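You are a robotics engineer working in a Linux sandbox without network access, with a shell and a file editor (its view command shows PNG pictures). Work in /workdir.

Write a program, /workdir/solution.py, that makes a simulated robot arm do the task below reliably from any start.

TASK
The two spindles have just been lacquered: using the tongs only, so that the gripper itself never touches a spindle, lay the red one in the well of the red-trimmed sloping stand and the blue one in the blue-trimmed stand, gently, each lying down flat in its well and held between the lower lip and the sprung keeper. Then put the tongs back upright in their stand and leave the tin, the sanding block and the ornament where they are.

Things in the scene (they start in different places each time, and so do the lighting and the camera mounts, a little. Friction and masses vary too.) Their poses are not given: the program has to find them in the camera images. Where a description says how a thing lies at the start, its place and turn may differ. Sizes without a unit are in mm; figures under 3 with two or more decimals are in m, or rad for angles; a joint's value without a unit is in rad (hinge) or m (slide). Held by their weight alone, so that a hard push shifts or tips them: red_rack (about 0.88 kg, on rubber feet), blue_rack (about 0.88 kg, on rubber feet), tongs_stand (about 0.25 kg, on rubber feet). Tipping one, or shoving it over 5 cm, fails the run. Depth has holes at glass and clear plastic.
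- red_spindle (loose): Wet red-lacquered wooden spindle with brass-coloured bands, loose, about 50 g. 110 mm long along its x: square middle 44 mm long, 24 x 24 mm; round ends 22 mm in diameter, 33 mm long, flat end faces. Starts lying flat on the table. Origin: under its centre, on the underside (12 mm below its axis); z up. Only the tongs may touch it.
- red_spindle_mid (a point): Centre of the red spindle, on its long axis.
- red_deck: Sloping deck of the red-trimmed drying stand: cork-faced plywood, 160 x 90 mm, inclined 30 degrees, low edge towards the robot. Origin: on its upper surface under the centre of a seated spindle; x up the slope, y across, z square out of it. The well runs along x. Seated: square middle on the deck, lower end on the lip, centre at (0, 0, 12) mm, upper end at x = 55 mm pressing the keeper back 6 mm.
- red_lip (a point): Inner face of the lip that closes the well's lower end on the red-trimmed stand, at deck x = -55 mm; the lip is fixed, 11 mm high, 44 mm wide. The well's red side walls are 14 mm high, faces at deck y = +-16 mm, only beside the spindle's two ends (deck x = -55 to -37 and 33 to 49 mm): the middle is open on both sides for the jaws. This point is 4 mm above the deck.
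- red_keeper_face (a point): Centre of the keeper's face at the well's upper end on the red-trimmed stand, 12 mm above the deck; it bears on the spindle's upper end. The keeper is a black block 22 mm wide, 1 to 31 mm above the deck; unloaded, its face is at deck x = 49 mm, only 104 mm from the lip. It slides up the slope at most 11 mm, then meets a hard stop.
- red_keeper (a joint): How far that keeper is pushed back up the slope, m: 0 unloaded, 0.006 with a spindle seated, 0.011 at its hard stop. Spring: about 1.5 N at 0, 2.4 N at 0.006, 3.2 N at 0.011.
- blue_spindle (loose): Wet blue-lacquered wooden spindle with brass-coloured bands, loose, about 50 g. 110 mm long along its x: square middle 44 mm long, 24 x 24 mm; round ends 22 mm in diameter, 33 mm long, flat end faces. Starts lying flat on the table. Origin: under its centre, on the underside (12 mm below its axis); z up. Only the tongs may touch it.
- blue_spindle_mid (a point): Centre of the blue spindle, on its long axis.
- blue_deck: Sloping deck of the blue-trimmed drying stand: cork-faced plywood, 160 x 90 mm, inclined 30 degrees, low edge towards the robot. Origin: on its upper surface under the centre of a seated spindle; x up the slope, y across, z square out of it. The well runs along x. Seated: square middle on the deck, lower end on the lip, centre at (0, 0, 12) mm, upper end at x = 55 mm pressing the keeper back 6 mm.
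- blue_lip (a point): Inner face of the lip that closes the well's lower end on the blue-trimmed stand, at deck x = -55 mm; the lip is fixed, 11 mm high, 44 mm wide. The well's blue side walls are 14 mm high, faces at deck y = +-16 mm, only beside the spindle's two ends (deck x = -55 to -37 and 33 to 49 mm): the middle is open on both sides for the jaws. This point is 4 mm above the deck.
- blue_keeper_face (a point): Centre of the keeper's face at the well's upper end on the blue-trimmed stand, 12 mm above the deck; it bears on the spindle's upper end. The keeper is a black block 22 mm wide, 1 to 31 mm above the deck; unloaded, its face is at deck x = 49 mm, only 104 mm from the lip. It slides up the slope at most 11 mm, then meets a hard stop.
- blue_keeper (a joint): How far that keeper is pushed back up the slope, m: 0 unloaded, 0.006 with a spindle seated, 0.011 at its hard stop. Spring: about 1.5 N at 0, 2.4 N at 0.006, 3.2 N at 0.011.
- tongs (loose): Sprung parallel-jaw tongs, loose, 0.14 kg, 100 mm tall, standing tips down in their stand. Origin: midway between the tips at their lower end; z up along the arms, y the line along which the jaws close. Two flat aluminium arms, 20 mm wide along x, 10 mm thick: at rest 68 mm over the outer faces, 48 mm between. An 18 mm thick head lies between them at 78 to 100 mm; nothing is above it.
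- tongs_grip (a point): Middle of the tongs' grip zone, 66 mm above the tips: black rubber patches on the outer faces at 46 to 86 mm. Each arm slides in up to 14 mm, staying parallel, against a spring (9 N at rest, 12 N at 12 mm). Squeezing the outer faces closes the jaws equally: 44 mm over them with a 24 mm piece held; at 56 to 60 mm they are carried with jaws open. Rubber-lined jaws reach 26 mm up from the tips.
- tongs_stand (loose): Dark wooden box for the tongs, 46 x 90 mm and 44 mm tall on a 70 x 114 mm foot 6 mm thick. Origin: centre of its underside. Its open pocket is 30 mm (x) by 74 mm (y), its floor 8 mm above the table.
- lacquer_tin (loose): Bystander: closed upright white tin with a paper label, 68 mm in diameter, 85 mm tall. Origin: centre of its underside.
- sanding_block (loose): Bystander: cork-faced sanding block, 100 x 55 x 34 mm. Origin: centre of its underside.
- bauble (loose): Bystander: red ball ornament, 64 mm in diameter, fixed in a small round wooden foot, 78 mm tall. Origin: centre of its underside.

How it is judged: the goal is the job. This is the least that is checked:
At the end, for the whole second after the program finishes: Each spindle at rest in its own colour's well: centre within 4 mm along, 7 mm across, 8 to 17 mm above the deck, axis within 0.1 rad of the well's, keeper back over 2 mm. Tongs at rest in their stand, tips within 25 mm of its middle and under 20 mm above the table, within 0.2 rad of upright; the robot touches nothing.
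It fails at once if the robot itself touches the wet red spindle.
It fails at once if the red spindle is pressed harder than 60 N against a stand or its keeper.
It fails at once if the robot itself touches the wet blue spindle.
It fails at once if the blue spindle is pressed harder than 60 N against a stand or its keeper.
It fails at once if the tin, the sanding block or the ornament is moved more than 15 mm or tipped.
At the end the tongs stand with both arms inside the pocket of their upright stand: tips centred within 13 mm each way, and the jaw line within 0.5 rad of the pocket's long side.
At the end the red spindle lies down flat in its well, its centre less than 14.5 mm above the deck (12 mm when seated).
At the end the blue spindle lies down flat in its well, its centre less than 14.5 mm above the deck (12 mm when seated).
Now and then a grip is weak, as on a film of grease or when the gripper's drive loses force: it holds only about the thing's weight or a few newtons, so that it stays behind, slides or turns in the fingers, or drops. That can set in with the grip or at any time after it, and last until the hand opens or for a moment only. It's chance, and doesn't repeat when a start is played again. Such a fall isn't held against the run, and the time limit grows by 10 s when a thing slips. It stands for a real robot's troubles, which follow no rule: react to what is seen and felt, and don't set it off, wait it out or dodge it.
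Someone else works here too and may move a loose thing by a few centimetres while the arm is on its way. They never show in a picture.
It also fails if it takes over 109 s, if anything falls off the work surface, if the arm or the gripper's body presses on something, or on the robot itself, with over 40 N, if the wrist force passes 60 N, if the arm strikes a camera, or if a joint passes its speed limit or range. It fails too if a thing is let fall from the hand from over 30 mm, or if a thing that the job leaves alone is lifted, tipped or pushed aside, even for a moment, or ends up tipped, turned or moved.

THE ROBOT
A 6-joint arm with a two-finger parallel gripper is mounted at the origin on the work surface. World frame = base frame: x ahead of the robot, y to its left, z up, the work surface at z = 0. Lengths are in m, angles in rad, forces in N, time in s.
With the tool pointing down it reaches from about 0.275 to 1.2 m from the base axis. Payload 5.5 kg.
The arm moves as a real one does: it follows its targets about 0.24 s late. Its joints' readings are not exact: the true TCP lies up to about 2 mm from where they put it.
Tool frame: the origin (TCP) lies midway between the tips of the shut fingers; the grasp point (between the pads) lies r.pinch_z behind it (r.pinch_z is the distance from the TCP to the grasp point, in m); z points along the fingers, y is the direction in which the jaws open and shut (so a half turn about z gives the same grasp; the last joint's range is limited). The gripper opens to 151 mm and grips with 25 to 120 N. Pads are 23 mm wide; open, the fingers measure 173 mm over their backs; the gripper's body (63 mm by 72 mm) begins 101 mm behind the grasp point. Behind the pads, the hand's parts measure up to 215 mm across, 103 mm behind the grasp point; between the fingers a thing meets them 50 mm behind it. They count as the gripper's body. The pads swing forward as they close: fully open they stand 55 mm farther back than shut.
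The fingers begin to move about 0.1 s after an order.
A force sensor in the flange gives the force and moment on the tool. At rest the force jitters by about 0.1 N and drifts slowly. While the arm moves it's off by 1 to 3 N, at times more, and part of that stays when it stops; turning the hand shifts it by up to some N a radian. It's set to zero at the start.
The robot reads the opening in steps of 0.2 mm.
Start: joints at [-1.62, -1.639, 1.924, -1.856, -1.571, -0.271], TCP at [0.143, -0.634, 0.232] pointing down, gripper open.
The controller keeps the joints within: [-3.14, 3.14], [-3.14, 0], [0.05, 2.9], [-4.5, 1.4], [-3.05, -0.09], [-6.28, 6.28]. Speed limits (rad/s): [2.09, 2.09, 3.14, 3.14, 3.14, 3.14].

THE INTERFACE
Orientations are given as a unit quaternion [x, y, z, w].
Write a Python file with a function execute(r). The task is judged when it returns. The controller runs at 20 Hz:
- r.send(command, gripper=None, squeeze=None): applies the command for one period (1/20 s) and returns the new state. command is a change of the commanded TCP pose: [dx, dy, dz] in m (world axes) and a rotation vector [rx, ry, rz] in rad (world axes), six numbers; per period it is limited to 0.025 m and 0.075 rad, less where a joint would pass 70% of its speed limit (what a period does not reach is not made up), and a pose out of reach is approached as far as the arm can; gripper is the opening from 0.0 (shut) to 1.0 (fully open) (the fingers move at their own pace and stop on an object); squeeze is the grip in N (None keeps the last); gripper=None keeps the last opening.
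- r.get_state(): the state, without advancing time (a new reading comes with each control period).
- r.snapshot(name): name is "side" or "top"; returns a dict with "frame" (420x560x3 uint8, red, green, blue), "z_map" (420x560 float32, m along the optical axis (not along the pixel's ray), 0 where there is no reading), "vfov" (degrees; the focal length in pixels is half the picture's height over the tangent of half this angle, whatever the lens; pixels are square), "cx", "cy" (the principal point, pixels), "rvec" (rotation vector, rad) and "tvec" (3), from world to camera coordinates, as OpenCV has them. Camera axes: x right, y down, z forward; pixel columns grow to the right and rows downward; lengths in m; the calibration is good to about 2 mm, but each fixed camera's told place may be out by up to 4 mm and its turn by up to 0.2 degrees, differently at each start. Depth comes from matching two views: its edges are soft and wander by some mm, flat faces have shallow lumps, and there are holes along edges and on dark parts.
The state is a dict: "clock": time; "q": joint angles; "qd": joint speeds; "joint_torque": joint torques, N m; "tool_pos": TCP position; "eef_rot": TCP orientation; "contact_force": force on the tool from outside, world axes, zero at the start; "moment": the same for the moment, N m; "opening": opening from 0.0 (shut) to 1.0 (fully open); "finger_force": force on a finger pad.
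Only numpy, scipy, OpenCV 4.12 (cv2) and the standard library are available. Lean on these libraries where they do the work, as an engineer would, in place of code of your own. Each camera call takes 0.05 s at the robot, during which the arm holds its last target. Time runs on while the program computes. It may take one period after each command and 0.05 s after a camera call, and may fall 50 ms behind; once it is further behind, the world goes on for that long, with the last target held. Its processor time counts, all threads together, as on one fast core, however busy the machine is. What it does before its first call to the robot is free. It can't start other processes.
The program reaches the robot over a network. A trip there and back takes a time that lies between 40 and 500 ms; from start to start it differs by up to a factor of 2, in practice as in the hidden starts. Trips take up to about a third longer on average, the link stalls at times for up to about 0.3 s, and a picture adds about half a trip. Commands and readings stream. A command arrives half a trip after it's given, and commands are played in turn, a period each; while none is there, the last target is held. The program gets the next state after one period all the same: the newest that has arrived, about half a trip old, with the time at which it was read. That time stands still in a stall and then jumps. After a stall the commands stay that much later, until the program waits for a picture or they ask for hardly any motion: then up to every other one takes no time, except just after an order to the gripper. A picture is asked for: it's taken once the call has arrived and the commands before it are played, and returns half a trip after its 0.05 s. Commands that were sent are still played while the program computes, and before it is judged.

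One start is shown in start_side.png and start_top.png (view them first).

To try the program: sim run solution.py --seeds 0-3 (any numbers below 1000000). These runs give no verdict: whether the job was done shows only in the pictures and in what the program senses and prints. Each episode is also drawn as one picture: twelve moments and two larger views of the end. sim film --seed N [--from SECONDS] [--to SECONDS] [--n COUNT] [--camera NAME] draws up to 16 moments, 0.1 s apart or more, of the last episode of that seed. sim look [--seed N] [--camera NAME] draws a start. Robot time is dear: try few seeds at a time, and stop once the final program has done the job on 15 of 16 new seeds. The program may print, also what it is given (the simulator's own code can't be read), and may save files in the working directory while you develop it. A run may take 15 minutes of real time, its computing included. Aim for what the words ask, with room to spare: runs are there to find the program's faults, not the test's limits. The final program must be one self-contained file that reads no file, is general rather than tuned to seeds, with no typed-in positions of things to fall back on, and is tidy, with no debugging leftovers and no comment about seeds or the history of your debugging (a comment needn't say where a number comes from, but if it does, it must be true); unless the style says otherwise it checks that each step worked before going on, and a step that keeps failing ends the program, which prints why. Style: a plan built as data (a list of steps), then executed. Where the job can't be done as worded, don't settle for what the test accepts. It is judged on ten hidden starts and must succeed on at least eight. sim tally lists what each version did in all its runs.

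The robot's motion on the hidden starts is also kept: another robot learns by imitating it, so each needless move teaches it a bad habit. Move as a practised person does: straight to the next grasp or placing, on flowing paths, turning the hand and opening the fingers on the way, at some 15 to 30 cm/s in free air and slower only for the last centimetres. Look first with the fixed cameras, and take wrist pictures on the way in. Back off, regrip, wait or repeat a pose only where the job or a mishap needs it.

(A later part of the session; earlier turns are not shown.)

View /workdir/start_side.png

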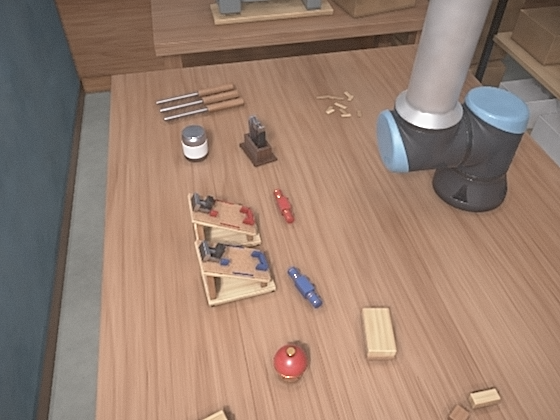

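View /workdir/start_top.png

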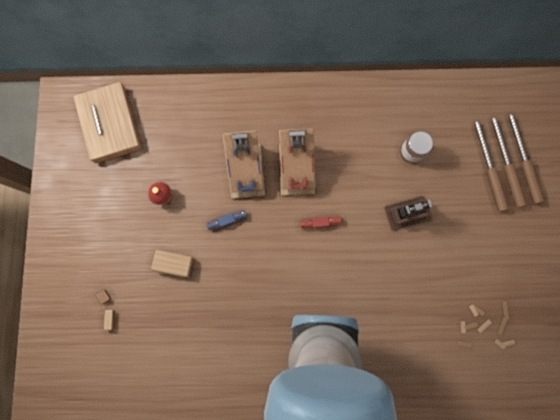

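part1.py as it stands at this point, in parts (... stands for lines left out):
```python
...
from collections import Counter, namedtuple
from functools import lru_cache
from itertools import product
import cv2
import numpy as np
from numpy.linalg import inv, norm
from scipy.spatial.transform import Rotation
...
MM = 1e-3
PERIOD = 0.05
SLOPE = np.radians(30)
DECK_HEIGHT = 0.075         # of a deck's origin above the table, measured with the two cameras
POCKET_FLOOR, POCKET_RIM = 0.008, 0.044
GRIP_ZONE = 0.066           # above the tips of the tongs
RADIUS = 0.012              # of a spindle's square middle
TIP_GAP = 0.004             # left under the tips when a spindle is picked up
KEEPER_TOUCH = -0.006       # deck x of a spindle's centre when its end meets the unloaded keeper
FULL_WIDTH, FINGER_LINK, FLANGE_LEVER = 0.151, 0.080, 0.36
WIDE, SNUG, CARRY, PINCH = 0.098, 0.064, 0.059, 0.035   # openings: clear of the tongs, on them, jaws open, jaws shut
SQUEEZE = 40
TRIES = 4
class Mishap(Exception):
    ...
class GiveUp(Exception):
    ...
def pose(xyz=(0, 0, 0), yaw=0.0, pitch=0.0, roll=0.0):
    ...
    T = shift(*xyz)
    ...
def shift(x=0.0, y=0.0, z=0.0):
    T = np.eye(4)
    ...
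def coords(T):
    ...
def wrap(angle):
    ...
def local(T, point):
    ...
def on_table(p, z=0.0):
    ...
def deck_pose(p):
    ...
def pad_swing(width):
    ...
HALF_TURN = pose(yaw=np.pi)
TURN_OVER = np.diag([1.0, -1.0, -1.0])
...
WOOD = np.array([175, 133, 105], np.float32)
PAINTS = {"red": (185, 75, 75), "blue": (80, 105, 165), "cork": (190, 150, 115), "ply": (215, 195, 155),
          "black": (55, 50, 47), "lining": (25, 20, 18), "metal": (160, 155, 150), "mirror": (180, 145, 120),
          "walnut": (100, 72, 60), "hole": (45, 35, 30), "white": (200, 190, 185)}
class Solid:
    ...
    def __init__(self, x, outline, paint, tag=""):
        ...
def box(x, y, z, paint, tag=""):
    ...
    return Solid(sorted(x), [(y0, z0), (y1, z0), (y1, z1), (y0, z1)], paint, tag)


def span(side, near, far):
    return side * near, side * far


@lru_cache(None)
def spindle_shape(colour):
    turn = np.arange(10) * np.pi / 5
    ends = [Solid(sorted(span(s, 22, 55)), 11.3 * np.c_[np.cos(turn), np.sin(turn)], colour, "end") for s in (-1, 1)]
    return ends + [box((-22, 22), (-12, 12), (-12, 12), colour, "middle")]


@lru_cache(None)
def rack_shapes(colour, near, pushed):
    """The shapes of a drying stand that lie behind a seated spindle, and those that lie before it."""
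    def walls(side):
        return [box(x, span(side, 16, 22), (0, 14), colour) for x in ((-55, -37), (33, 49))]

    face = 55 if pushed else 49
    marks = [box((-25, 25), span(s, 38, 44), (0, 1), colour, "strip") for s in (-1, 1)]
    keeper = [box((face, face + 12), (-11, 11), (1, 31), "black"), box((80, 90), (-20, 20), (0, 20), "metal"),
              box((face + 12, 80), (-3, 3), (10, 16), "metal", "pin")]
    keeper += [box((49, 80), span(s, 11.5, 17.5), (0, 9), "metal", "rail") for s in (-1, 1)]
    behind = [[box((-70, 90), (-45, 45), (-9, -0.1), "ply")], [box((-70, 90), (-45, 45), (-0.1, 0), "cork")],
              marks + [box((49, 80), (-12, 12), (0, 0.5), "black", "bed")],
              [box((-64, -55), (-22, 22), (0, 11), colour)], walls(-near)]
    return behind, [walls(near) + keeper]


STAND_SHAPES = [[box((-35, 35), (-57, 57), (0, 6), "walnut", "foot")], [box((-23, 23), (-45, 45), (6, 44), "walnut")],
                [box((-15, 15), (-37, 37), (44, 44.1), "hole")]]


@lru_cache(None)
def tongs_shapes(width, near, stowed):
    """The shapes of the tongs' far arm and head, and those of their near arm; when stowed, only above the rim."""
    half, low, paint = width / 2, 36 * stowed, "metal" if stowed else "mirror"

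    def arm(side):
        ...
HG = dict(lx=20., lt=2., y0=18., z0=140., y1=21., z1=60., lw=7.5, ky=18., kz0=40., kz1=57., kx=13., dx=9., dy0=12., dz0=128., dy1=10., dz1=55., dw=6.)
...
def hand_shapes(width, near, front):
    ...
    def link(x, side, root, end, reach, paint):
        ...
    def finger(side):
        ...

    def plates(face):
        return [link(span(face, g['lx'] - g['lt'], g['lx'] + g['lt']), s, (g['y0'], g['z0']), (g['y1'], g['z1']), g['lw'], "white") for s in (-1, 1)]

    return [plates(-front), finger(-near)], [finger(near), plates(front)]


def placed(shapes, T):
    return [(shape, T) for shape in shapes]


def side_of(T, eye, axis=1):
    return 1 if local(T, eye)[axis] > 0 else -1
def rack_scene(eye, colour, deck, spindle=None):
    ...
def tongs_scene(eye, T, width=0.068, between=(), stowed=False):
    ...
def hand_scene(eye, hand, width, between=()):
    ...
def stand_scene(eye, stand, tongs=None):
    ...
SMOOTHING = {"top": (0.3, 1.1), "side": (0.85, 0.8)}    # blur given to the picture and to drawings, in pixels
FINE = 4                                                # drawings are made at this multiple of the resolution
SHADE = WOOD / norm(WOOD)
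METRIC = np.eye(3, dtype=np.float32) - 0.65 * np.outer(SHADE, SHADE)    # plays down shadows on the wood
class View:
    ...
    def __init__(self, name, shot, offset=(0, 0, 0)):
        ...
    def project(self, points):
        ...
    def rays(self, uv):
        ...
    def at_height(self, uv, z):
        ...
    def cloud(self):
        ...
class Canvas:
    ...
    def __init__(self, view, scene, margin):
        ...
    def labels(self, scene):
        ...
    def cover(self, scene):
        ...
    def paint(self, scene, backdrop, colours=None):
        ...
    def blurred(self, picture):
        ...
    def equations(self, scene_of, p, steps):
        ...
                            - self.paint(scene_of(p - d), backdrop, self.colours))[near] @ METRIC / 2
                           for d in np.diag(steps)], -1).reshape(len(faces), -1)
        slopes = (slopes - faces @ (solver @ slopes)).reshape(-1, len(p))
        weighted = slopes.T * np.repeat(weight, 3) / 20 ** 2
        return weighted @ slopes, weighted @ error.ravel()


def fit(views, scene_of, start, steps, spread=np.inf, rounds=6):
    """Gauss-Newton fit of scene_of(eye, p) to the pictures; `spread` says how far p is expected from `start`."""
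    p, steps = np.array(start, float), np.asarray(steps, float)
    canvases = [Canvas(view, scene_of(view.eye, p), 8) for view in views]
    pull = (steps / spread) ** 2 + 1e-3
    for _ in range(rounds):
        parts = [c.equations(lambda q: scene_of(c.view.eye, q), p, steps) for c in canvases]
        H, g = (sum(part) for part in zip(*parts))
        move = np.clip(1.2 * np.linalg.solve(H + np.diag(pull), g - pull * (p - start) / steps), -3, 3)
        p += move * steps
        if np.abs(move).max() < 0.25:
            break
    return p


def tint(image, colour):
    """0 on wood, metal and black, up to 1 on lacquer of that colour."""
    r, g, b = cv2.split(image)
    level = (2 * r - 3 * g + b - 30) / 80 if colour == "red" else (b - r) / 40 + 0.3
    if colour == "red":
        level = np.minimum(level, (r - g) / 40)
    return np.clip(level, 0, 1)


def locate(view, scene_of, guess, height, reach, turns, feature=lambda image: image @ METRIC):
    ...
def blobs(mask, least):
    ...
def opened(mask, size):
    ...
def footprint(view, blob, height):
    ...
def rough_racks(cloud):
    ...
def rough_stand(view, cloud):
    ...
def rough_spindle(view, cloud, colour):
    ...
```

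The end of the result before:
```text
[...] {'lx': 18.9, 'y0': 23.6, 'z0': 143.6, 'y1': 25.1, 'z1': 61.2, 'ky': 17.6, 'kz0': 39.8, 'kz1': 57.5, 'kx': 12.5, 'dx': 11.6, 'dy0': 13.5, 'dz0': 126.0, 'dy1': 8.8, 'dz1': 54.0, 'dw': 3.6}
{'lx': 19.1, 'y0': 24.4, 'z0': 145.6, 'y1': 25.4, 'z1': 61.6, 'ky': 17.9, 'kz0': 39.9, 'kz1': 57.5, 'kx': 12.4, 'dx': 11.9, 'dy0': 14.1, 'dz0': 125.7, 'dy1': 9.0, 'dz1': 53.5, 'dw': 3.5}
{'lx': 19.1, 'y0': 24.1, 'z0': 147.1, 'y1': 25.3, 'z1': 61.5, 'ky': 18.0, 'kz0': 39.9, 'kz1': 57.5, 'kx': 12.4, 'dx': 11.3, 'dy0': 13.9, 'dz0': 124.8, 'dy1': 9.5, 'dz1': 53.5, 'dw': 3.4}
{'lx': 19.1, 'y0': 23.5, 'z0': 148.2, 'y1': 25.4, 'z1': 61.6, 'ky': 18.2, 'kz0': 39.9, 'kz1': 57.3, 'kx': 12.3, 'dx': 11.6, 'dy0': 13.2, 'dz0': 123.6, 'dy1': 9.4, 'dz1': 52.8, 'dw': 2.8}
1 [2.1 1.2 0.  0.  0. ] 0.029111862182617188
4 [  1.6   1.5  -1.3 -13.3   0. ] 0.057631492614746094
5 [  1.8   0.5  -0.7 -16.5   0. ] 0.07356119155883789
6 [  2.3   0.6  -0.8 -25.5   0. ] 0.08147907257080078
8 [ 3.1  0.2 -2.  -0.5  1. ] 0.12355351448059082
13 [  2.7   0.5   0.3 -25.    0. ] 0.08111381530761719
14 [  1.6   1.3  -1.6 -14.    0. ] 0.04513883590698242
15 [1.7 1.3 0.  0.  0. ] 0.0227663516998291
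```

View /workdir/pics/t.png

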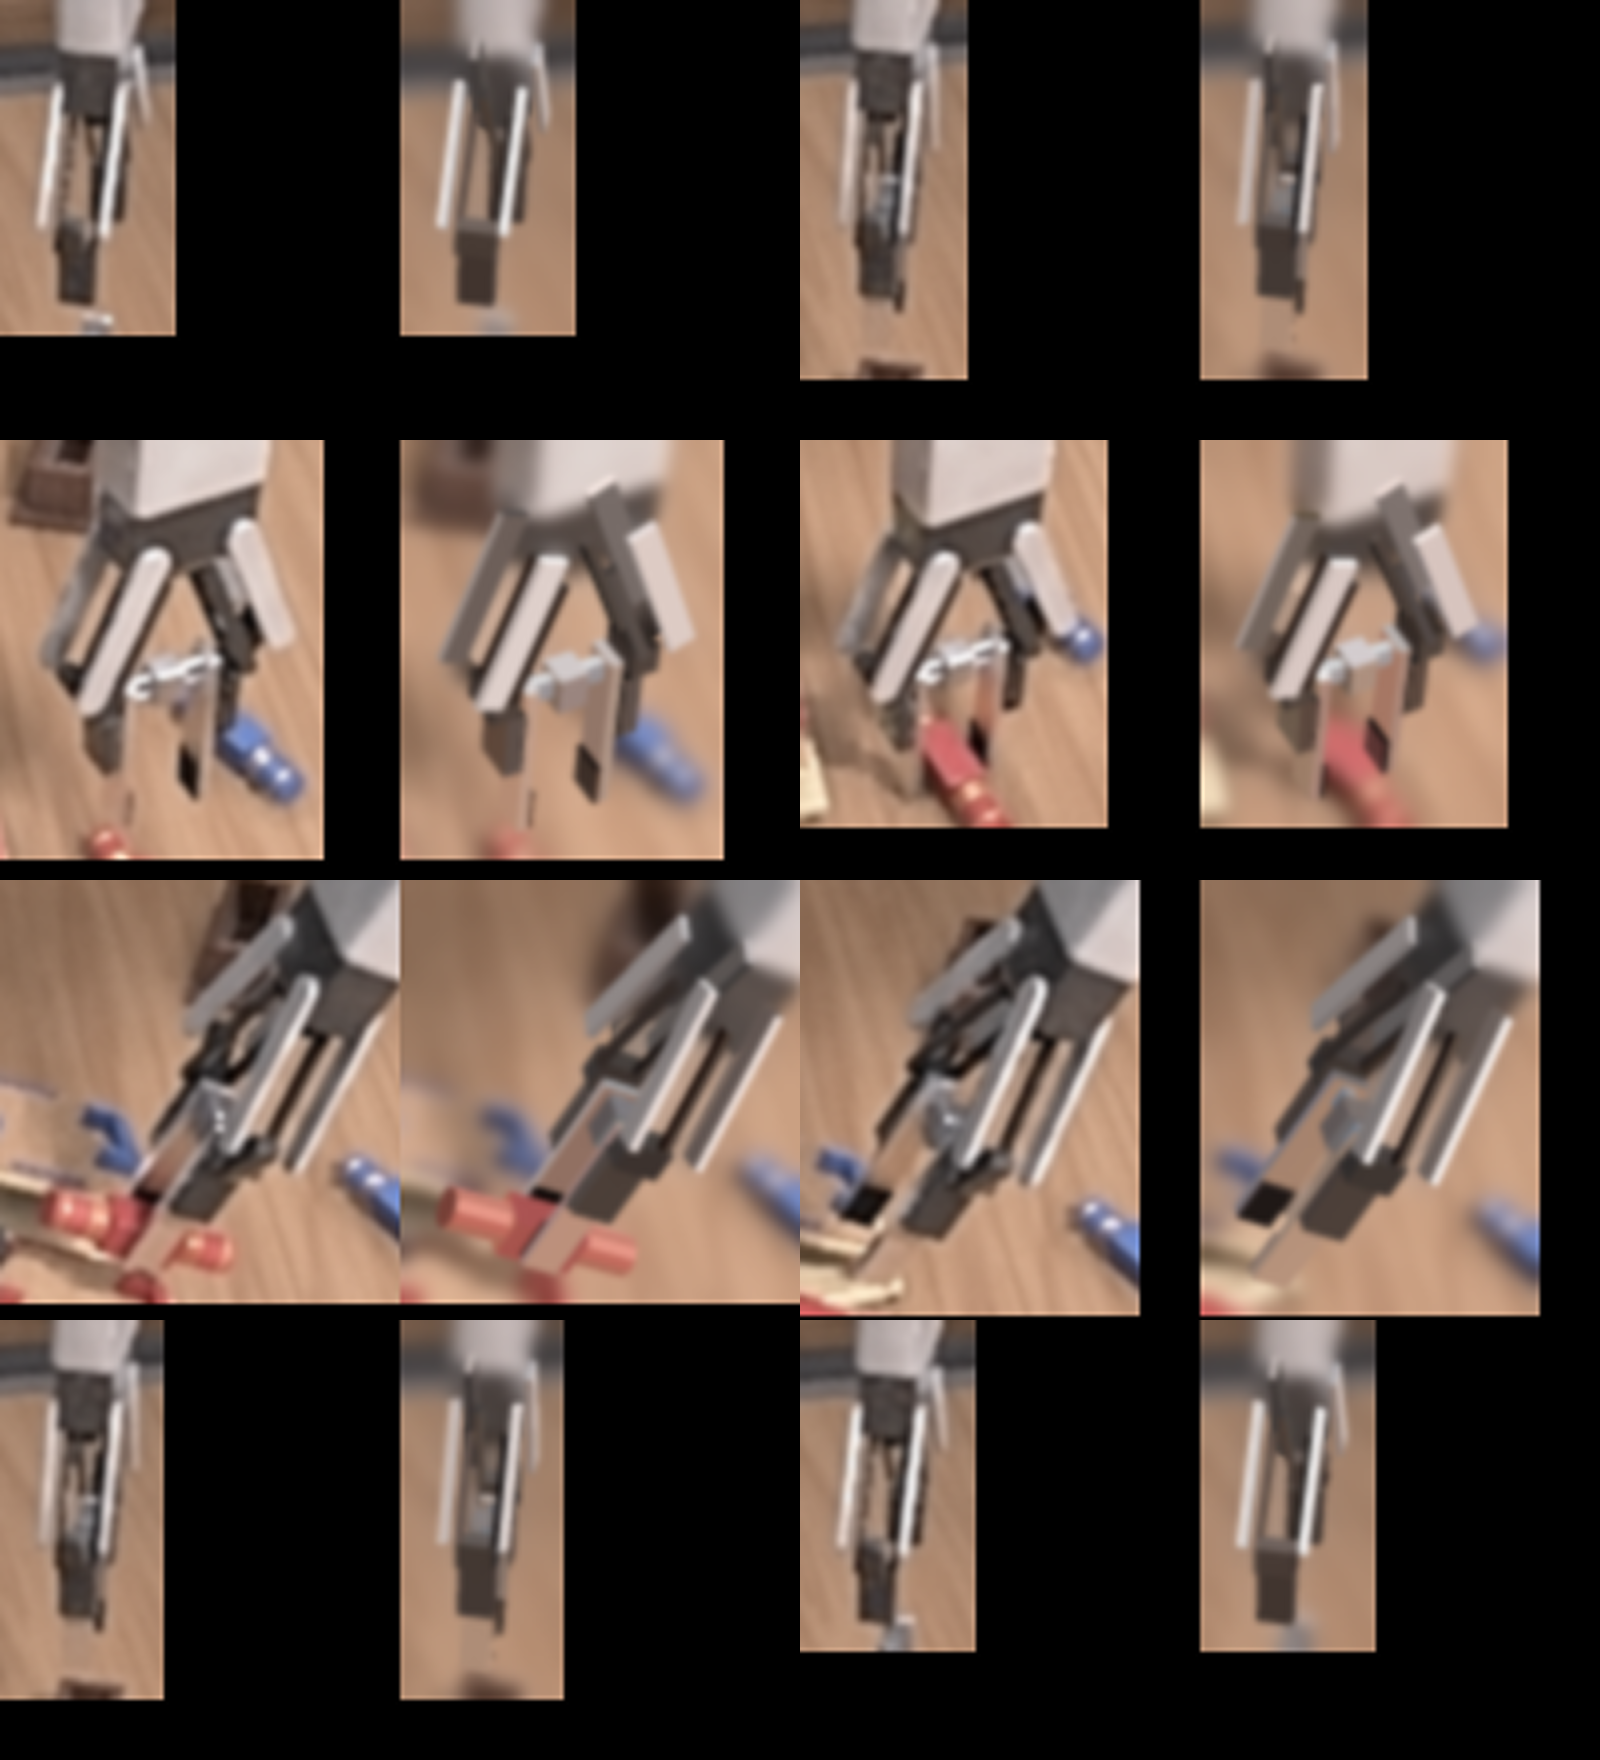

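```bash
cd /workdir; python3 - <<'E'
s=open('part1.py').read()
a=s.index("HG = dict"); b=s.index("def placed")
s=s[:a]+'''@lru_cache(None)
def hand_shapes(width, near, front):
    """The shapes of the hand that lie behind what it holds, and those that lie before it."""
    half, back = width / 2, pad_swing(width * MM) / MM

    def link(x, side, root, end, reach, paint):
        a, b = np.multiply(root, (side, 1)), np.multiply(np.add(end, (half, back)), (side, 1))
        across = reach * np.array([b[1] - a[1], a[0] - b[0]]) / norm(b - a)
        return Solid(sorted(x), [a - across, b - across, b + across, a + across], paint, (x, side))

    def finger(side):
        return [box((-11.5, 11.5), span(side, half, half + 10), (back, back + 40), "black", "finger"),
                box((-12.5, 12.5), span(side, half + 3, half + 18), (back + 40, back + 57), "black", "knuckle"),
                *(link(span(face, 9.5, 13.5), side, (13.5, 125), (9.5, 53.5), 3.5, "black") for face in (-1, 1))]

    def plates(face):
        return [link(span(face, 17, 21), side, (24, 148), (25.5, 61.5), 7.5, "white") for side in (-1, 1)]

    return [plates(-front), finger(-near)], [finger(near), plates(front)]


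'''+s[b:]
s=s.replace('''def fit(views, scene_of, start, steps, spread=np.inf, rounds=6):
    """Gauss-Newton fit of scene_of(eye, p) to the pictures; `spread` says how far p is expected from `start`."""''','''def fit(views, scene_of, start, steps=(MM, MM, 0.02), spread=np.inf, front=(), rounds=8):
    """Gauss-Newton fit of scene_of(eye, p) to the pictures, partly hidden by the scene `front`.

    `spread` says how far p is expected to lie from `start`."""''')
s=s.replace("lambda q: scene_of(c.view.eye, q), p, steps)","lambda q: scene_of(c.view.eye, q) + list(front), p, steps)")
s=s.replace('''def tint(image''','''def best_match(view, scene_of, candidates, backdrop):
    """The candidate whose drawing, in the usual colours over an earlier picture, is most like the picture."""
    canvas = Canvas(view, scene_of(view.eye, candidates[0]), 18)
    behind = backdrop[canvas.window]
    errors = [(canvas.paint(scene_of(view.eye, p), behind) - canvas.image) @ METRIC for p in candidates]
    return int(np.argmin([np.log1p((error ** 2).sum(2) / 30 ** 2).sum() for error in errors]))


def tint(image''')
open('part1.py','w').write(s)
E
cat > part2.py <<'E'


# -------------------------------------------------------------------------------------------------------- arm

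SPEED, TURN_ARM, ACCELERATION = 0.28, 0.22, 0.7     # a turn of 1 rad takes as long as a move of TURN_ARM


def route(poses):
    """Closely spaced coords along straight legs through the poses, with the corners rounded."""
    corners = np.array([coords(T) for T in poses])
    corners[:, 3:] = np.unwrap(corners[:, 3:], axis=0)
    t = np.linspace(0, 1, 30)[:, None]
    path = [corners[:1]]
    for before, corner, after in zip(corners, corners[1:], corners[2:]):
        a, b = (corner + (end - corner) * min(0.5, 0.12 / (norm((end - corner)[:3]) + 1e-9)) for end in (before, after))
        path.append((1 - t) ** 2 * a + 2 * t * (1 - t) * corner + t ** 2 * b)
    path = np.vstack(path + [corners[-1:]])
    distance = np.r_[0, np.cumsum(norm(np.diff(path, axis=0) * np.repeat([1, TURN_ARM], 3), axis=1) + 1e-9)]
    even = np.linspace(0, distance[-1], max(int(distance[-1] / 0.002), 8))
    return np.column_stack([np.interp(even, distance, column) for column in path.T]), even


def timed(path, distance, speed):
    """The path sampled once a period, slowed for its ends and bends."""
    step = distance[1]
    bend = norm(np.gradient(np.gradient(path[:, :3], step, axis=0), step, axis=0), axis=1)
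    limit = np.minimum(speed ** 2, ACCELERATION / (bend + 1e-9))
    limit[[0, -1]] = 0
    squared = (limit + 2 * ACCELERATION * np.abs(distance[:, None] - distance)).min(1)
    clock = np.r_[0, np.cumsum(2 * step / (np.sqrt(squared[1:]) + np.sqrt(squared[:-1])))]
    gone = np.interp(np.arange(-2 * PERIOD, clock[-1] + 3 * PERIOD, PERIOD), clock, distance)
    gone = np.convolve(gone, np.ones(3) / 3, "valid")[1:]
    return np.column_stack([np.interp(gone, distance, column) for column in path.T]), gone


class Arm:
    """Moves the hand frame. `watch` is called with every new reading and may raise a Mishap."""

    def __init__(self, r, watch):
        self.r, self.watch = r, watch
        self.state = r.get_state()
        self.target = self.pose
        self.width = self.ordered = FULL_WIDTH
        self.motion = np.zeros(6)
        self.delay = 0.6        # from giving a command to reading its result; measured on long moves
        self.tare()

    @property
    def pose(self):
        T = shift(*self.state["tool_pos"])
        T[:3, :3] = Rotation.from_quat(self.state["eef_rot"]).as_matrix() @ TURN_OVER
        return T

    @property
    def opening(self):
        return self.state["opening"] * FULL_WIDTH

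    @property
    def force(self):
        return self.state["contact_force"] - self.rest_force

    @property
    def moment(self):
        return self.state["moment"] - self.rest_moment

    def tare(self):
        self.rest_force, self.rest_moment = np.array(self.state["contact_force"]), np.array(self.state["moment"])

    def send(self, T, watched=True):
        turn = Rotation.from_matrix(T[:3, :3] @ self.target[:3, :3].T).as_rotvec()
        self.motion = np.r_[T[:3, 3] - self.target[:3, 3], turn]
        order = None if self.width == self.ordered else self.width / FULL_WIDTH
        self.state = self.r.send(self.motion, gripper=order, squeeze=None if order is None else SQUEEZE)
        self.target, self.ordered = T, self.width
        if watched:
            self.watch()

    def hold(self, periods, until=lambda: False):
        """Keep still for so many periods, or until the condition holds; says whether it did."""
        for _ in range(periods):
            if until():
                return True
            self.send(self.target)
        return until()

    def brake(self):
        while norm(self.motion) > MM:
            T = shift(*0.6 * self.motion[:3]) @ self.target
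            T[:3, :3] = Rotation.from_rotvec(0.6 * self.motion[3:]).as_matrix() @ T[:3, :3]
            self.send(T, watched=False)

    def glide(self, poses, speed=SPEED, widths=(), limit=np.inf):
        """One flowing move through the poses; `widths` lists (distance gone, opening to order).

        Gives up the move and returns False if the force passes `limit`."""
        points, gone = timed(*route([self.target, *poses]), speed)
        delays = []
        for i, p in enumerate(points):
            self.width = next((width for where, width in reversed(widths) if gone[i] >= where), self.width)
            self.send(pose(p[:3], *p[3:]))
            if norm(self.force) > limit:
                return False
            delays.append(i - np.argmin(norm(points[:, :3] - self.state["tool_pos"], axis=1)))
        if norm(points[-1, :3] - points[0, :3]) > 0.25:
            self.delay = np.clip(np.median(delays[len(delays) // 2:]) * PERIOD, 0.3, 1.0)
        return True

    def feel(self, move, lead, touched, free=0.0, finish=False):
        """Creep along `move` until touched(); says whether that came about.

        Past the first `free` metres the target keeps within `lead` of the last reading, which bounds the overshoot.
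        With `finish` it waits for the readings from the end of the move."""
        start, length = self.target, norm(move)
        direction, done = move / length, 0.0
        for _ in range(int(4 * length / lead * self.delay / PERIOD) + 40):
            reached = (self.state["tool_pos"] - start[:3, 3]) @ direction
            if touched():
                return True
            if done >= length and (not finish or reached > length - 0.0006):
                break
            pace = max(lead / self.delay, np.sqrt(0.3 * max(free - done, 0))) * PERIOD
            done = max(done, min(done + pace, length, max(free, reached + lead)))
            self.send(shift(*direction * done) @ start)
        return False

    def nearer(self, T, held):
        """The hand pose that brings a thing, posed `held` in the hand, to T or its half turn: the smaller turn."""
        def effort(hand):
            turn = wrap(coords(hand)[3] - coords(self.target)[3])
            return abs(turn) + 0.1 * (self.state["q"][5] - turn) ** 2 / np.pi + 9 * (abs(self.state["q"][5] - turn) > 5)

        return min((T @ inv(held), T @ HALF_TURN @ inv(held)), key=effort)

    def picture(self, name, offset=(0, 0, 0)):
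        view = View(name, self.r.snapshot(name), offset)
        self.state = self.r.get_state()
        return view


class Relief:
    """Heights of what stands on the table, for keeping paths clear."""

    CELL, SIZE = 0.005, 520

    def __init__(self):
        self.heights = np.zeros((self.SIZE, self.SIZE), np.float32)

    def cells(self, points):
        return tuple(np.clip((points[..., :2] / self.CELL).astype(int) + self.SIZE // 2, 0, self.SIZE - 1).T)

    def add(self, points):
        layer = np.zeros_like(self.heights)
        np.maximum.at(layer, self.cells(points), points[:, 2])
        self.heights = np.maximum(self.heights, cv2.dilate(layer, np.ones((7, 7))))

    def clearance(self, points):
        return (points[:, 2] - self.heights[self.cells(points)]).min(initial=np.inf)


# -------------------------------------------------------------------------------------------------------- job

COLOURS = ("red", "blue")
UP = np.array([0.0, 0.0, 1.0])
LOADED = 0.042      # the opening with a spindle in the jaws


def moved(T, vector):
    return shift(*vector) @ T


class Job:
    """What is known about the scene and the grip, and the steps that can be taken."""

    def __init__(self, r):
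        self.arm, self.pinch_z = Arm(r, self.watch_grip), r.pinch_z
        self.surveyed = self.finished = False
        self.offset, self.aligned = np.zeros(3), False      # the side camera's error against the robot
        self.racks, self.spindles, self.seated = {}, {}, set()
        self.has_tongs, self.load = False, None
        self.grip = np.zeros(3)     # the tongs in the fingers: x, z and pitch away from the ideal
        self.bite = np.zeros(3)     # the spindle in the jaws, likewise
        self.slipped = False
        self.slack = 0
        self.way_out = np.zeros(3)  # the straight move that frees the hand from where it is

    # ---- the grip

    def tongs_in_hand(self, width, grip=None):
        x, z, pitch = self.grip if grip is None else grip
        return pose((0, 0, self.pinch_z + pad_swing(width)), pitch=pitch) @ shift(x, 0, z - GRIP_ZONE)

    def spindle_in_hand(self, grip=None, bite=None):
        x, z, pitch = self.bite if bite is None else bite
        return self.tongs_in_hand(LOADED, grip) @ pose((x, 0, RADIUS - TIP_GAP + z), pitch=pitch)

    def held_scene(self, eye, hand, grip=None, bite=None):
        width, tongs = self.arm.opening, []
        if self.has_tongs:
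            load = [(spindle_shape(self.load), hand @ self.spindle_in_hand(grip, bite))] if self.load else []
            tongs = tongs_scene(eye, hand @ self.tongs_in_hand(width, grip), max(width, 0.044), load)
        return hand_scene(eye, hand, width, tongs)

    def watch_grip(self):
        """Notice from the fingers when the tongs or the spindle are gone."""
        arm = self.arm
        empty = self.has_tongs and arm.state["finger_force"] < 0.5 and arm.opening < 0.066
        self.slack = self.slack + 1 if empty else 0
        if self.slack > 3:
            self.has_tongs, self.load, self.surveyed = False, None, False
            raise Mishap("the tongs have slipped out of the fingers")
        if self.load and not 0.039 < arm.opening < 0.048:
            self.load, self.surveyed, self.slipped = None, False, True
            raise Mishap("the spindle has slipped out of the jaws")

    # ---- looking

    def survey(self):
        """Find everything with both cameras."""
        arm = self.arm
        top, side = arm.picture("top"), arm.picture("side")
        cloud = top.cloud()
        self.backdrop = side.image

        def measure(scene_of, guess):
            from_top = fit([top], scene_of, guess)
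            return (from_top + fit([side], scene_of, from_top)) / 2

        racks = rough_racks(cloud)
        if len(racks) != 2:
            raise Mishap(f"{len(racks)} drying stands are seen instead of 2")
        racks.sort(key=lambda p: tint(Canvas(side, [([box((-64, -37), (-22, 22), (0, 14), "")], deck_pose(p))], 4).image, "blue").sum())
        for colour, guess in zip(COLOURS, racks):
            def rack(eye, p):
                return rack_scene(eye, colour, deck_pose(p))

            self.racks[colour] = measure(rack, locate(top, rack, guess, DECK_HEIGHT, 0.015, (0, -0.08, 0.08))[0])
            guess = rough_spindle(top, cloud, colour)
            if guess is None:
                raise Mishap(f"the {colour} spindle is not seen")
            self.spindles[colour] = on_table(measure(lambda eye, p: [(spindle_shape(colour), on_table(p, RADIUS))], guess), RADIUS)
        guess = rough_stand(top, cloud)
        if guess is None:
            raise Mishap("the tongs are not seen")
        self.stand = measure(stowed_scene, locate(top, stowed_scene, guess, POCKET_RIM, 0.015, (0, -0.15, 0.15))[0])

        points = cloud[(cloud[..., 2] > 0.02) & (cloud[..., 2] < 0.2) & (norm(cloud[..., :2], axis=2) > 0.35)]
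        points[norm(points[:, :2] - self.stand[:2], axis=1) < 0.06, 2] = POCKET_RIM
        self.relief = Relief()
        self.relief.add(points)
        self.surveyed = True

    def look(self):
        """Take a side picture at rest, line the camera up with the hand and measure how things sit in the hand.

        Returns the picture and the hand's scene."""
        arm = self.arm
        arm.hold(6)
        view = arm.picture("side", self.offset)
        arm.tare()
        hand, count = arm.pose, 8 if self.load else 5 if self.has_tongs else 2

        def scene_of(eye, p):
            p = np.r_[p, np.zeros(8 - len(p))]
            return self.held_scene(eye, moved(hand, p[:2] @ view.axes[:2]), p[2:5], p[5:8])

        def search(first, second, changes):
            candidates = np.tile(start, (len(changes) + 1, 1))
            candidates[1:, [first, second]] += changes
            return candidates[best_match(view, scene_of, candidates, self.backdrop)]

        start = np.r_[0, 0, self.grip, self.bite][:count]
        spread = np.array([0.001, 0.001, 0.001, 0.002, 0.03, 0.003, 0.0005, 0.02])[:count]
        if not self.aligned:
            start, spread[:2] = search(0, 1, list(product(np.linspace(-0.006, 0.006, 5), repeat=2))), 0.004
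        if self.has_tongs:
            slides, turns = np.arange(-0.042, 0.013, 0.006), np.arange(-0.72, 0.73, 0.12)
            if (search(3, 4, [(z, 0) for z in slides[:6]] + [(0, a) for a in turns if abs(a) > 0.01]) != start).any():
                start = search(3, 4, list(product(slides, turns)))
        p = fit([view], scene_of, start, np.array([MM, MM, MM, MM, 0.02, MM, MM, 0.02])[:count], spread, rounds=5)
        p = np.r_[p, np.zeros(8 - count)]
        error = p[:2] @ view.axes[:2]
        view.eye, self.offset, self.aligned = view.eye - error, self.offset - error, True
        self.grip, self.bite = p[2:5], p[5:8]
        print("  look", (self.offset * 1e3).round(1), (p * 1e3).round(1), round(arm.state["clock"], 2))  #DEBUG
        if abs(self.grip[1]) > 0.007 or abs(self.grip[2]) > 0.12:
            self.slipped = True
        return view, self.held_scene(view.eye, hand)

    # ---- moving

    def travel(self, goal, way_in, widths=()):
        """Leave along the way out, pass over whatever is between, and come to `goal` from goal + way_in."""
        here = self.arm.target
        if norm((goal - here)[:2, 3]) < 0.04:
            poses = [moved(here, self.way_out * 0.5), goal] if goal[2, 3] > here[2, 3] + self.way_out[2] * 0.5 > here[2, 3] else [goal]
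        else:
            low = self.spindle_in_hand() @ shift(z=-RADIUS) if self.has_tongs else np.eye(4)
            reach = 0.055 if self.load else 0.01
            corners = low @ np.array([(reach, 0, 0, 1), (-reach, 0, 0, 1), (0, 0.03, 0, 1), (0, -0.03, 0, 1)]).T
            for rise in np.arange(0, 0.15, 0.01):
                poses = [moved(here, self.way_out + rise * UP), moved(goal, way_in + rise * UP), goal]
                path = route([here, *poses])[0][::4]
                path = path[np.minimum(*(norm(path[:, :2] - T[:2, 3], axis=1) for T in (here, goal))) > 0.025]
                points = path[:, None, :3] + (Rotation.from_euler("ZYX", path[:, 3:]).as_matrix() @ corners[:3]).swapaxes(1, 2)
                if self.relief.clearance(points.reshape(-1, 3)) > 0.015:
                    break
            print("  travel rise", rise)  #DEBUG
        self.arm.glide(poses, widths=widths)
        self.way_out = np.zeros(3)

    def descend(self, goal):
        """Come straight down on `goal`, lining up on the way."""
        drop = self.arm.target[2, 3] - goal[2, 3]
        self.way_out = (drop + 0.02) * UP
        if not self.arm.glide([moved(goal, 0.7 * drop * UP), goal], speed=0.13, limit=8):
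            self.recoil(UP)
            raise Mishap("something is in the way")

    def recoil(self, direction):
        """Take the target back to just short of where the hand met something."""
        arm = self.arm
        start, back = arm.target, max((arm.pose - arm.target)[:3, 3] @ direction, 0) + 0.003
        for share in np.linspace(0, 1, int(back / 0.015) + 2)[1:]:
            arm.send(moved(start, direction * back * share))
        arm.motion = np.zeros(6)

    # ---- steps

    def take_tongs(self):
        arm = self.arm
        self.grip, self.slipped = np.zeros(3), False

        def grasp():
            return arm.nearer(on_table(self.stand, POCKET_FLOOR), self.tongs_in_hand(0.068))

        for _ in range(TRIES):
            self.travel(moved(grasp(), 0.085 * UP), 0.03 * UP, [(0, WIDE)])
            view, hand = self.look()
            if self.find_stand(view, hand, stowed_scene) < 0.015:
                break
        self.descend(grasp())
        arm.hold(3)
        arm.width = SNUG
        if not arm.hold(40, lambda: arm.opening < SNUG + 0.002 and arm.state["finger_force"] > 0.5):
            raise Mishap("the fingers did not close on the tongs")
        self.has_tongs, self.way_out = True, 0.09 * UP

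    def find_stand(self, view, hand, scene_of):
        """Measure the tongs stand again; returns how far it lies from where it was thought to be."""
        old = self.stand
        guess, score = locate(view, scene_of, old, 0.03, 0.07, (0, -0.15, 0.15, -0.3, 0.3))
        if score < 0.4:
            self.surveyed = False
            raise Mishap("the tongs stand is not where it was")
        self.stand = fit([view], scene_of, guess, front=hand)
        print("  stand", round(score, 2), ((self.stand - old) * 1e3).round(1), ((self.stand - guess) * 1e3).round(1))  #DEBUG
        return norm((self.stand - old)[:2])

    def pick_up(self, colour):
        arm = self.arm
        self.bite = np.zeros(3)

        def grasp():
            return arm.nearer(self.spindles[colour], self.spindle_in_hand())

        def scene_of(eye, p):
            return [(spindle_shape(colour), on_table(p, RADIUS))]

        for _ in range(TRIES):
            self.travel(moved(grasp(), 0.05 * UP), 0.035 * UP, [(0.03, CARRY)])
            view, hand = self.look()
            if self.slipped:
                raise Mishap("the tongs have shifted in the fingers")
            old = coords(self.spindles[colour])[[0, 1, 3]]
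            guess, score = locate(view, scene_of, old, RADIUS, 0.07, np.arange(-0.6, 0.61, 0.15), lambda image: tint(image, colour))
            if score < 0.5:
                self.surveyed = False
                raise Mishap(f"the {colour} spindle is not where it was")
            p = fit([view], scene_of, guess, front=hand)
            print("  spindle", round(score, 2), ((p - old) * 1e3).round(1), ((p - guess) * 1e3).round(1))  #DEBUG
            self.spindles[colour] = on_table(p, RADIUS)
            if norm((p - old)[:2]) < 0.015:
                break
        self.descend(grasp())
        arm.hold(4)
        arm.width = PINCH
        shut = arm.hold(40, lambda: arm.opening < 0.046 and arm.state["finger_force"] > 0.7 * SQUEEZE)
        print("  bite", arm.opening, arm.force.round(1))  #DEBUG
        if not shut or arm.opening < 0.039:
            arm.width, self.slipped = CARRY, self.slipped or not shut
            raise Mishap(f"the jaws did not close on the {colour} spindle")
        self.load = colour

    def lay_in(self, colour):
        arm = self.arm

        def at(x, z):
            return arm.nearer(deck_pose(self.racks[colour]) @ shift(x, 0, z), self.spindle_in_hand())

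        deck = deck_pose(self.racks[colour])
        self.travel(at(-0.022, 0.060), deck[:3, :3] @ (-0.025, 0, 0.025))
        view, hand = self.look()
        old = self.racks[colour]  #DEBUG
        self.racks[colour] = fit([view], lambda eye, p: rack_scene(eye, colour, deck_pose(p)), self.racks[colour],
                                 spread=np.array([0.005, 0.005, 0.005]), front=hand)
        print("  rack", ((self.racks[colour] - old) * 1e3).round(1))  #DEBUG
        deck = deck_pose(self.racks[colour])
        along, across, normal = deck[:3, :3].T
        self.way_out = 0.05 * normal

        def spindle(hand_pose):
            return local(deck, (hand_pose @ self.spindle_in_hand())[:3, 3])

        def keeper_force():
            return arm.moment @ across / FLANGE_LEVER

        def fail(reason):
            self.recoil(normal)
            raise Mishap(reason)

        # Slide up the slope, above the lip and the walls, until the keeper is felt; push it 9 mm back from there.
        arm.glide([at(-0.019, 0.027), at(KEEPER_TOUCH - 0.006, 0.027)], speed=0.12)
        unloaded = [spindle(arm.pose)[0]]

        def on_keeper():
            if keeper_force() < 0.9:
                unloaded.append(spindle(arm.pose)[0])
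                return False
            return spindle(arm.pose)[2] < 0.035

        if not arm.feel(0.024 * along, 0.009, on_keeper, finish=True):
            fail("the keeper is not felt")
        touch = np.clip(KEEPER_TOUCH, unloaded[-1], spindle(arm.pose)[0])
        print("  touch", round(touch * 1e3, 1), round((spindle(arm.pose)[0] - unloaded[-1]) * 1e3, 1), spindle(arm.target) * 1e3, arm.delay)  #DEBUG
        pushed = touch + 0.009

        def creep(x, z, lead, **options):
            move = deck[:3, :3] @ ((x, spindle(arm.target)[1], z) - spindle(arm.target))
            return norm(move) > 1e-4 and arm.feel(move, lead, lambda: arm.force @ normal > 3.5, **options)

        # Lower it behind the lip, let the keeper bring it towards the lip, and set it down on the deck.
        landed = (creep(pushed, 0.027, 0.009) or creep(pushed, 0.018, 0.008, free=0.003)
                  or creep(pushed - 0.0015, 0.014, 0.005) or creep(pushed - 0.0015, 0.008, 0.001, finish=True))
        height = spindle(arm.pose)[2]
        print("  landed", landed, spindle(arm.pose) * 1e3, keeper_force(), arm.force @ deck[:3, :3])  #DEBUG
        if not landed or height > RADIUS + 0.004:
            fail(f"the {colour} spindle did not go down into its well")
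        arm.send(moved(arm.target, normal * max(height - spindle(arm.target)[2] - 0.0002, 0)))
        arm.hold(2)
        self.load, arm.width = None, CARRY
        self.seated.add(colour)
        self.spindles[colour] = deck @ shift(z=RADIUS)
        self.relief.add(deck[:3, 3] + 2 * RADIUS * normal + np.linspace(-0.055, 0.055, 12)[:, None] * along)
        if not arm.hold(40, lambda: arm.opening > 0.052):
            raise GiveUp("the jaws do not open")

    def check_seats(self, view):
        for colour in sorted(self.seated):
            deck = deck_pose(self.racks[colour])

            def scene_of(eye, p):
                return rack_scene(eye, colour, deck_pose(p[:3]), deck_pose(p[:3]) @ pose((p[3], 0, RADIUS + p[4]), pitch=p[5]))

            p = fit([view], scene_of, np.r_[self.racks[colour], 0, 0, 0], (MM, MM, 0.02, MM, MM, 0.02), np.array([0.003, 0.003, 0.005, 0.01, 0.01, 0.2]), rounds=4)
            print("  seat", colour, (p[3:] * 1e3).round(1))  #DEBUG

    def stow_tongs(self):
        arm = self.arm

        def at(height, width=CARRY):
            return arm.nearer(on_table(self.stand, height), self.tongs_in_hand(width))

        for _ in range(TRIES):
            self.travel(at(POCKET_RIM + 0.035), 0.025 * UP, [(0, CARRY)])
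            view, hand = self.look()
            if self.find_stand(view, hand, lambda eye, p: stand_scene(eye, on_table(p))) < 0.015:
                break
        self.check_seats(view)
        self.way_out = 0.06 * UP
        arm.glide([at(POCKET_RIM + 0.02), at(POCKET_RIM + 0.003)], speed=0.13)
        if arm.feel(-0.014 * UP, 0.009, lambda: arm.force[2] > 4) or not arm.glide([at(POCKET_FLOOR + 0.001, SNUG)], 0.08, [(0.01, SNUG)], 6):
            self.recoil(UP)
            raise Mishap("the tongs did not go into their pocket")
        arm.hold(5)
        self.has_tongs, self.slipped, arm.width = False, False, WIDE
        if not arm.hold(40, lambda: arm.opening > 0.075):
            raise GiveUp("the fingers do not open")
        self.way_out = 0.09 * UP

    def withdraw(self):
        self.arm.glide([moved(self.arm.target, 0.11 * UP)])
        self.way_out = np.zeros(3)
        view, hand = self.look()
        stand = on_table(self.stand)
        p = fit([view], lambda eye, p: stand_scene(eye, stand, stand @ pose((p[0], p[1], POCKET_FLOOR), pitch=p[2])), np.zeros(3), front=hand)
        print("  tongs", (p * 1e3).round(1))  #DEBUG
        self.finished = True


def stowed_scene(eye, p):
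    return stand_scene(eye, on_table(p), on_table(p, POCKET_FLOOR))


Step = namedtuple("Step", "name action args", defaults=[()])


def make_plan(job):
    """The steps that are left, given what is known."""
    if not job.surveyed:
        return [Step("find the things", job.survey)]
    if job.finished:
        return []
    left = sorted(set(COLOURS) - job.seated,
                  key=lambda colour: (colour != job.load, norm(job.spindles[colour][:2, 3] - job.stand[:2])))
    plan = []
    if left and job.slipped and not job.load:
        plan.append(Step("put the tongs down to grip them anew", job.stow_tongs))
    if left and (plan or not job.has_tongs):
        plan.append(Step("take the tongs", job.take_tongs))
    for colour in left:
        if colour != job.load:
            plan.append(Step(f"pick up the {colour} spindle", job.pick_up, (colour,)))
        plan.append(Step(f"lay the {colour} spindle in its well", job.lay_in, (colour,)))
    if left or job.has_tongs:
        plan.append(Step("put the tongs back", job.stow_tongs))
    return plan + [Step("withdraw", job.withdraw)]


def execute(r):
    job, failures = Job(r), Counter()
    try:
        while plan := make_plan(job):
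            for step in plan:
                print(f"{job.arm.state['clock']:5.1f} s: {step.name}")
                r.tag = step.name[:12]  #DEBUG
                try:
                    step.action(*step.args)
                except Mishap as mishap:
                    print(f"{job.arm.state['clock']:5.1f} s: {mishap}")
                    job.arm.brake()
                    if not job.surveyed: raise GiveUp("dev stop")  #DEBUG
                    failures[step.name] += 1
                    if failures[step.name] >= TRIES:
                        raise GiveUp(f"'{step.name}' failed {TRIES} times, at last because {mishap}") from None
                    break
        print("done")
    except GiveUp as reason:
        job.arm.brake()
        print(f"stopped: {reason}")
E
cat > build.sh <<'E'
cat part1.py part2.py > devsol.py
grep -v '#DEBUG' devsol.py > solution.py
{ cat devsol.py rec.py; cat <<'X'
_execute=execute
def execute(r0):
    np.set_printoptions(suppress=True,precision=2)
    r=Rec(r0)
    try:
        _execute(r)
        for i in range(20): r.send(np.zeros(6))
        r.snapshot('side'); r.snapshot('top')
    finally: r.save()
X
} > dev.py
E
sh build.sh
cat > t5.py <<'E'
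from devsol import *
import pickle,time
np.set_printoptions(suppress=True,precision=3)
class R:
    pinch_z=.018
    def __init__(s,n): s.d=pickle.load(open(f'data/s{n}.pkl','rb'))
    def get_state(s): return s.d['state']
    def snapshot(s,n): return s.d['shots'][n=='side']
for n in range(8):
    j=Job(R(n)); t=time.time(); j.survey(); print(n,round(time.time()-t,2),j.racks,[coords(T)[[0,1,3]] for T in j.spindles.values()],j.stand)
E
OMP_NUM_THREADS=1 python3 t5.py
```

```text
0 0.29 {'red': array([0.647, 0.141, 0.015]), 'blue': array([0.644, 0.002, 0.063])} [array([ 0.59 , -0.51 , -2.947]), array([0.422, 0.052, 2.001])] [ 0.463 -0.229 -0.398]
1 0.23 {'red': array([ 0.655, -0.061,  0.277]), 'blue': array([ 0.592,  0.151, -0.024])} [array([ 0.496, -0.05 ,  1.464]), array([0.428, 0.133, 1.16 ])] [ 0.498 -0.249  0.306]
2 0.27 {'red': array([0.647, 0.215, 0.023]), 'blue': array([ 0.665, -0.015, -0.134])} [array([ 0.511, -0.035,  1.478]), array([0.528, 0.168, 2.172])] [ 0.536 -0.206 -0.112]
3 0.19 {'red': array([ 0.656, -0.043,  0.176]), 'blue': array([ 0.659,  0.133, -0.095])} [array([0.481, 0.207, 1.525]), array([0.436, 0.019, 1.327])] [ 0.547 -0.178 -0.481]
4 0.26 {'red': array([0.62 , 0.16 , 0.027]), 'blue': array([ 0.61 ,  0.007, -0.097])} [array([ 0.481, -0.007,  1.34 ]), array([0.462, 0.224, 1.913])] [ 0.501 -0.198  0.339]
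5 0.23 {'red': array([ 0.653, -0.046,  0.08 ]), 'blue': array([ 0.63 ,  0.243, -0.133])} [array([0.464, 0.162, 1.6  ]), array([0.495, 0.007, 1.356])] [ 0.447 -0.166  0.018]
6 0.22 {'red': array([0.602, 0.208, 0.118]), 'blue': array([ 0.668, -0.007, -0.056])} [array([0.538, 0.042, 1.3  ]), array([ 0.247, -0.019,  1.445])] [ 0.457 -0.217  0.067]
7 0.27 {'red': array([ 0.651, -0.056,  0.076]), 'blue': array([0.646, 0.141, 0.104])} [array([0.474, 0.206, 1.46 ]), array([0.458, 0.042, 2.226])] [ 0.505 -0.268 -0.299]
```

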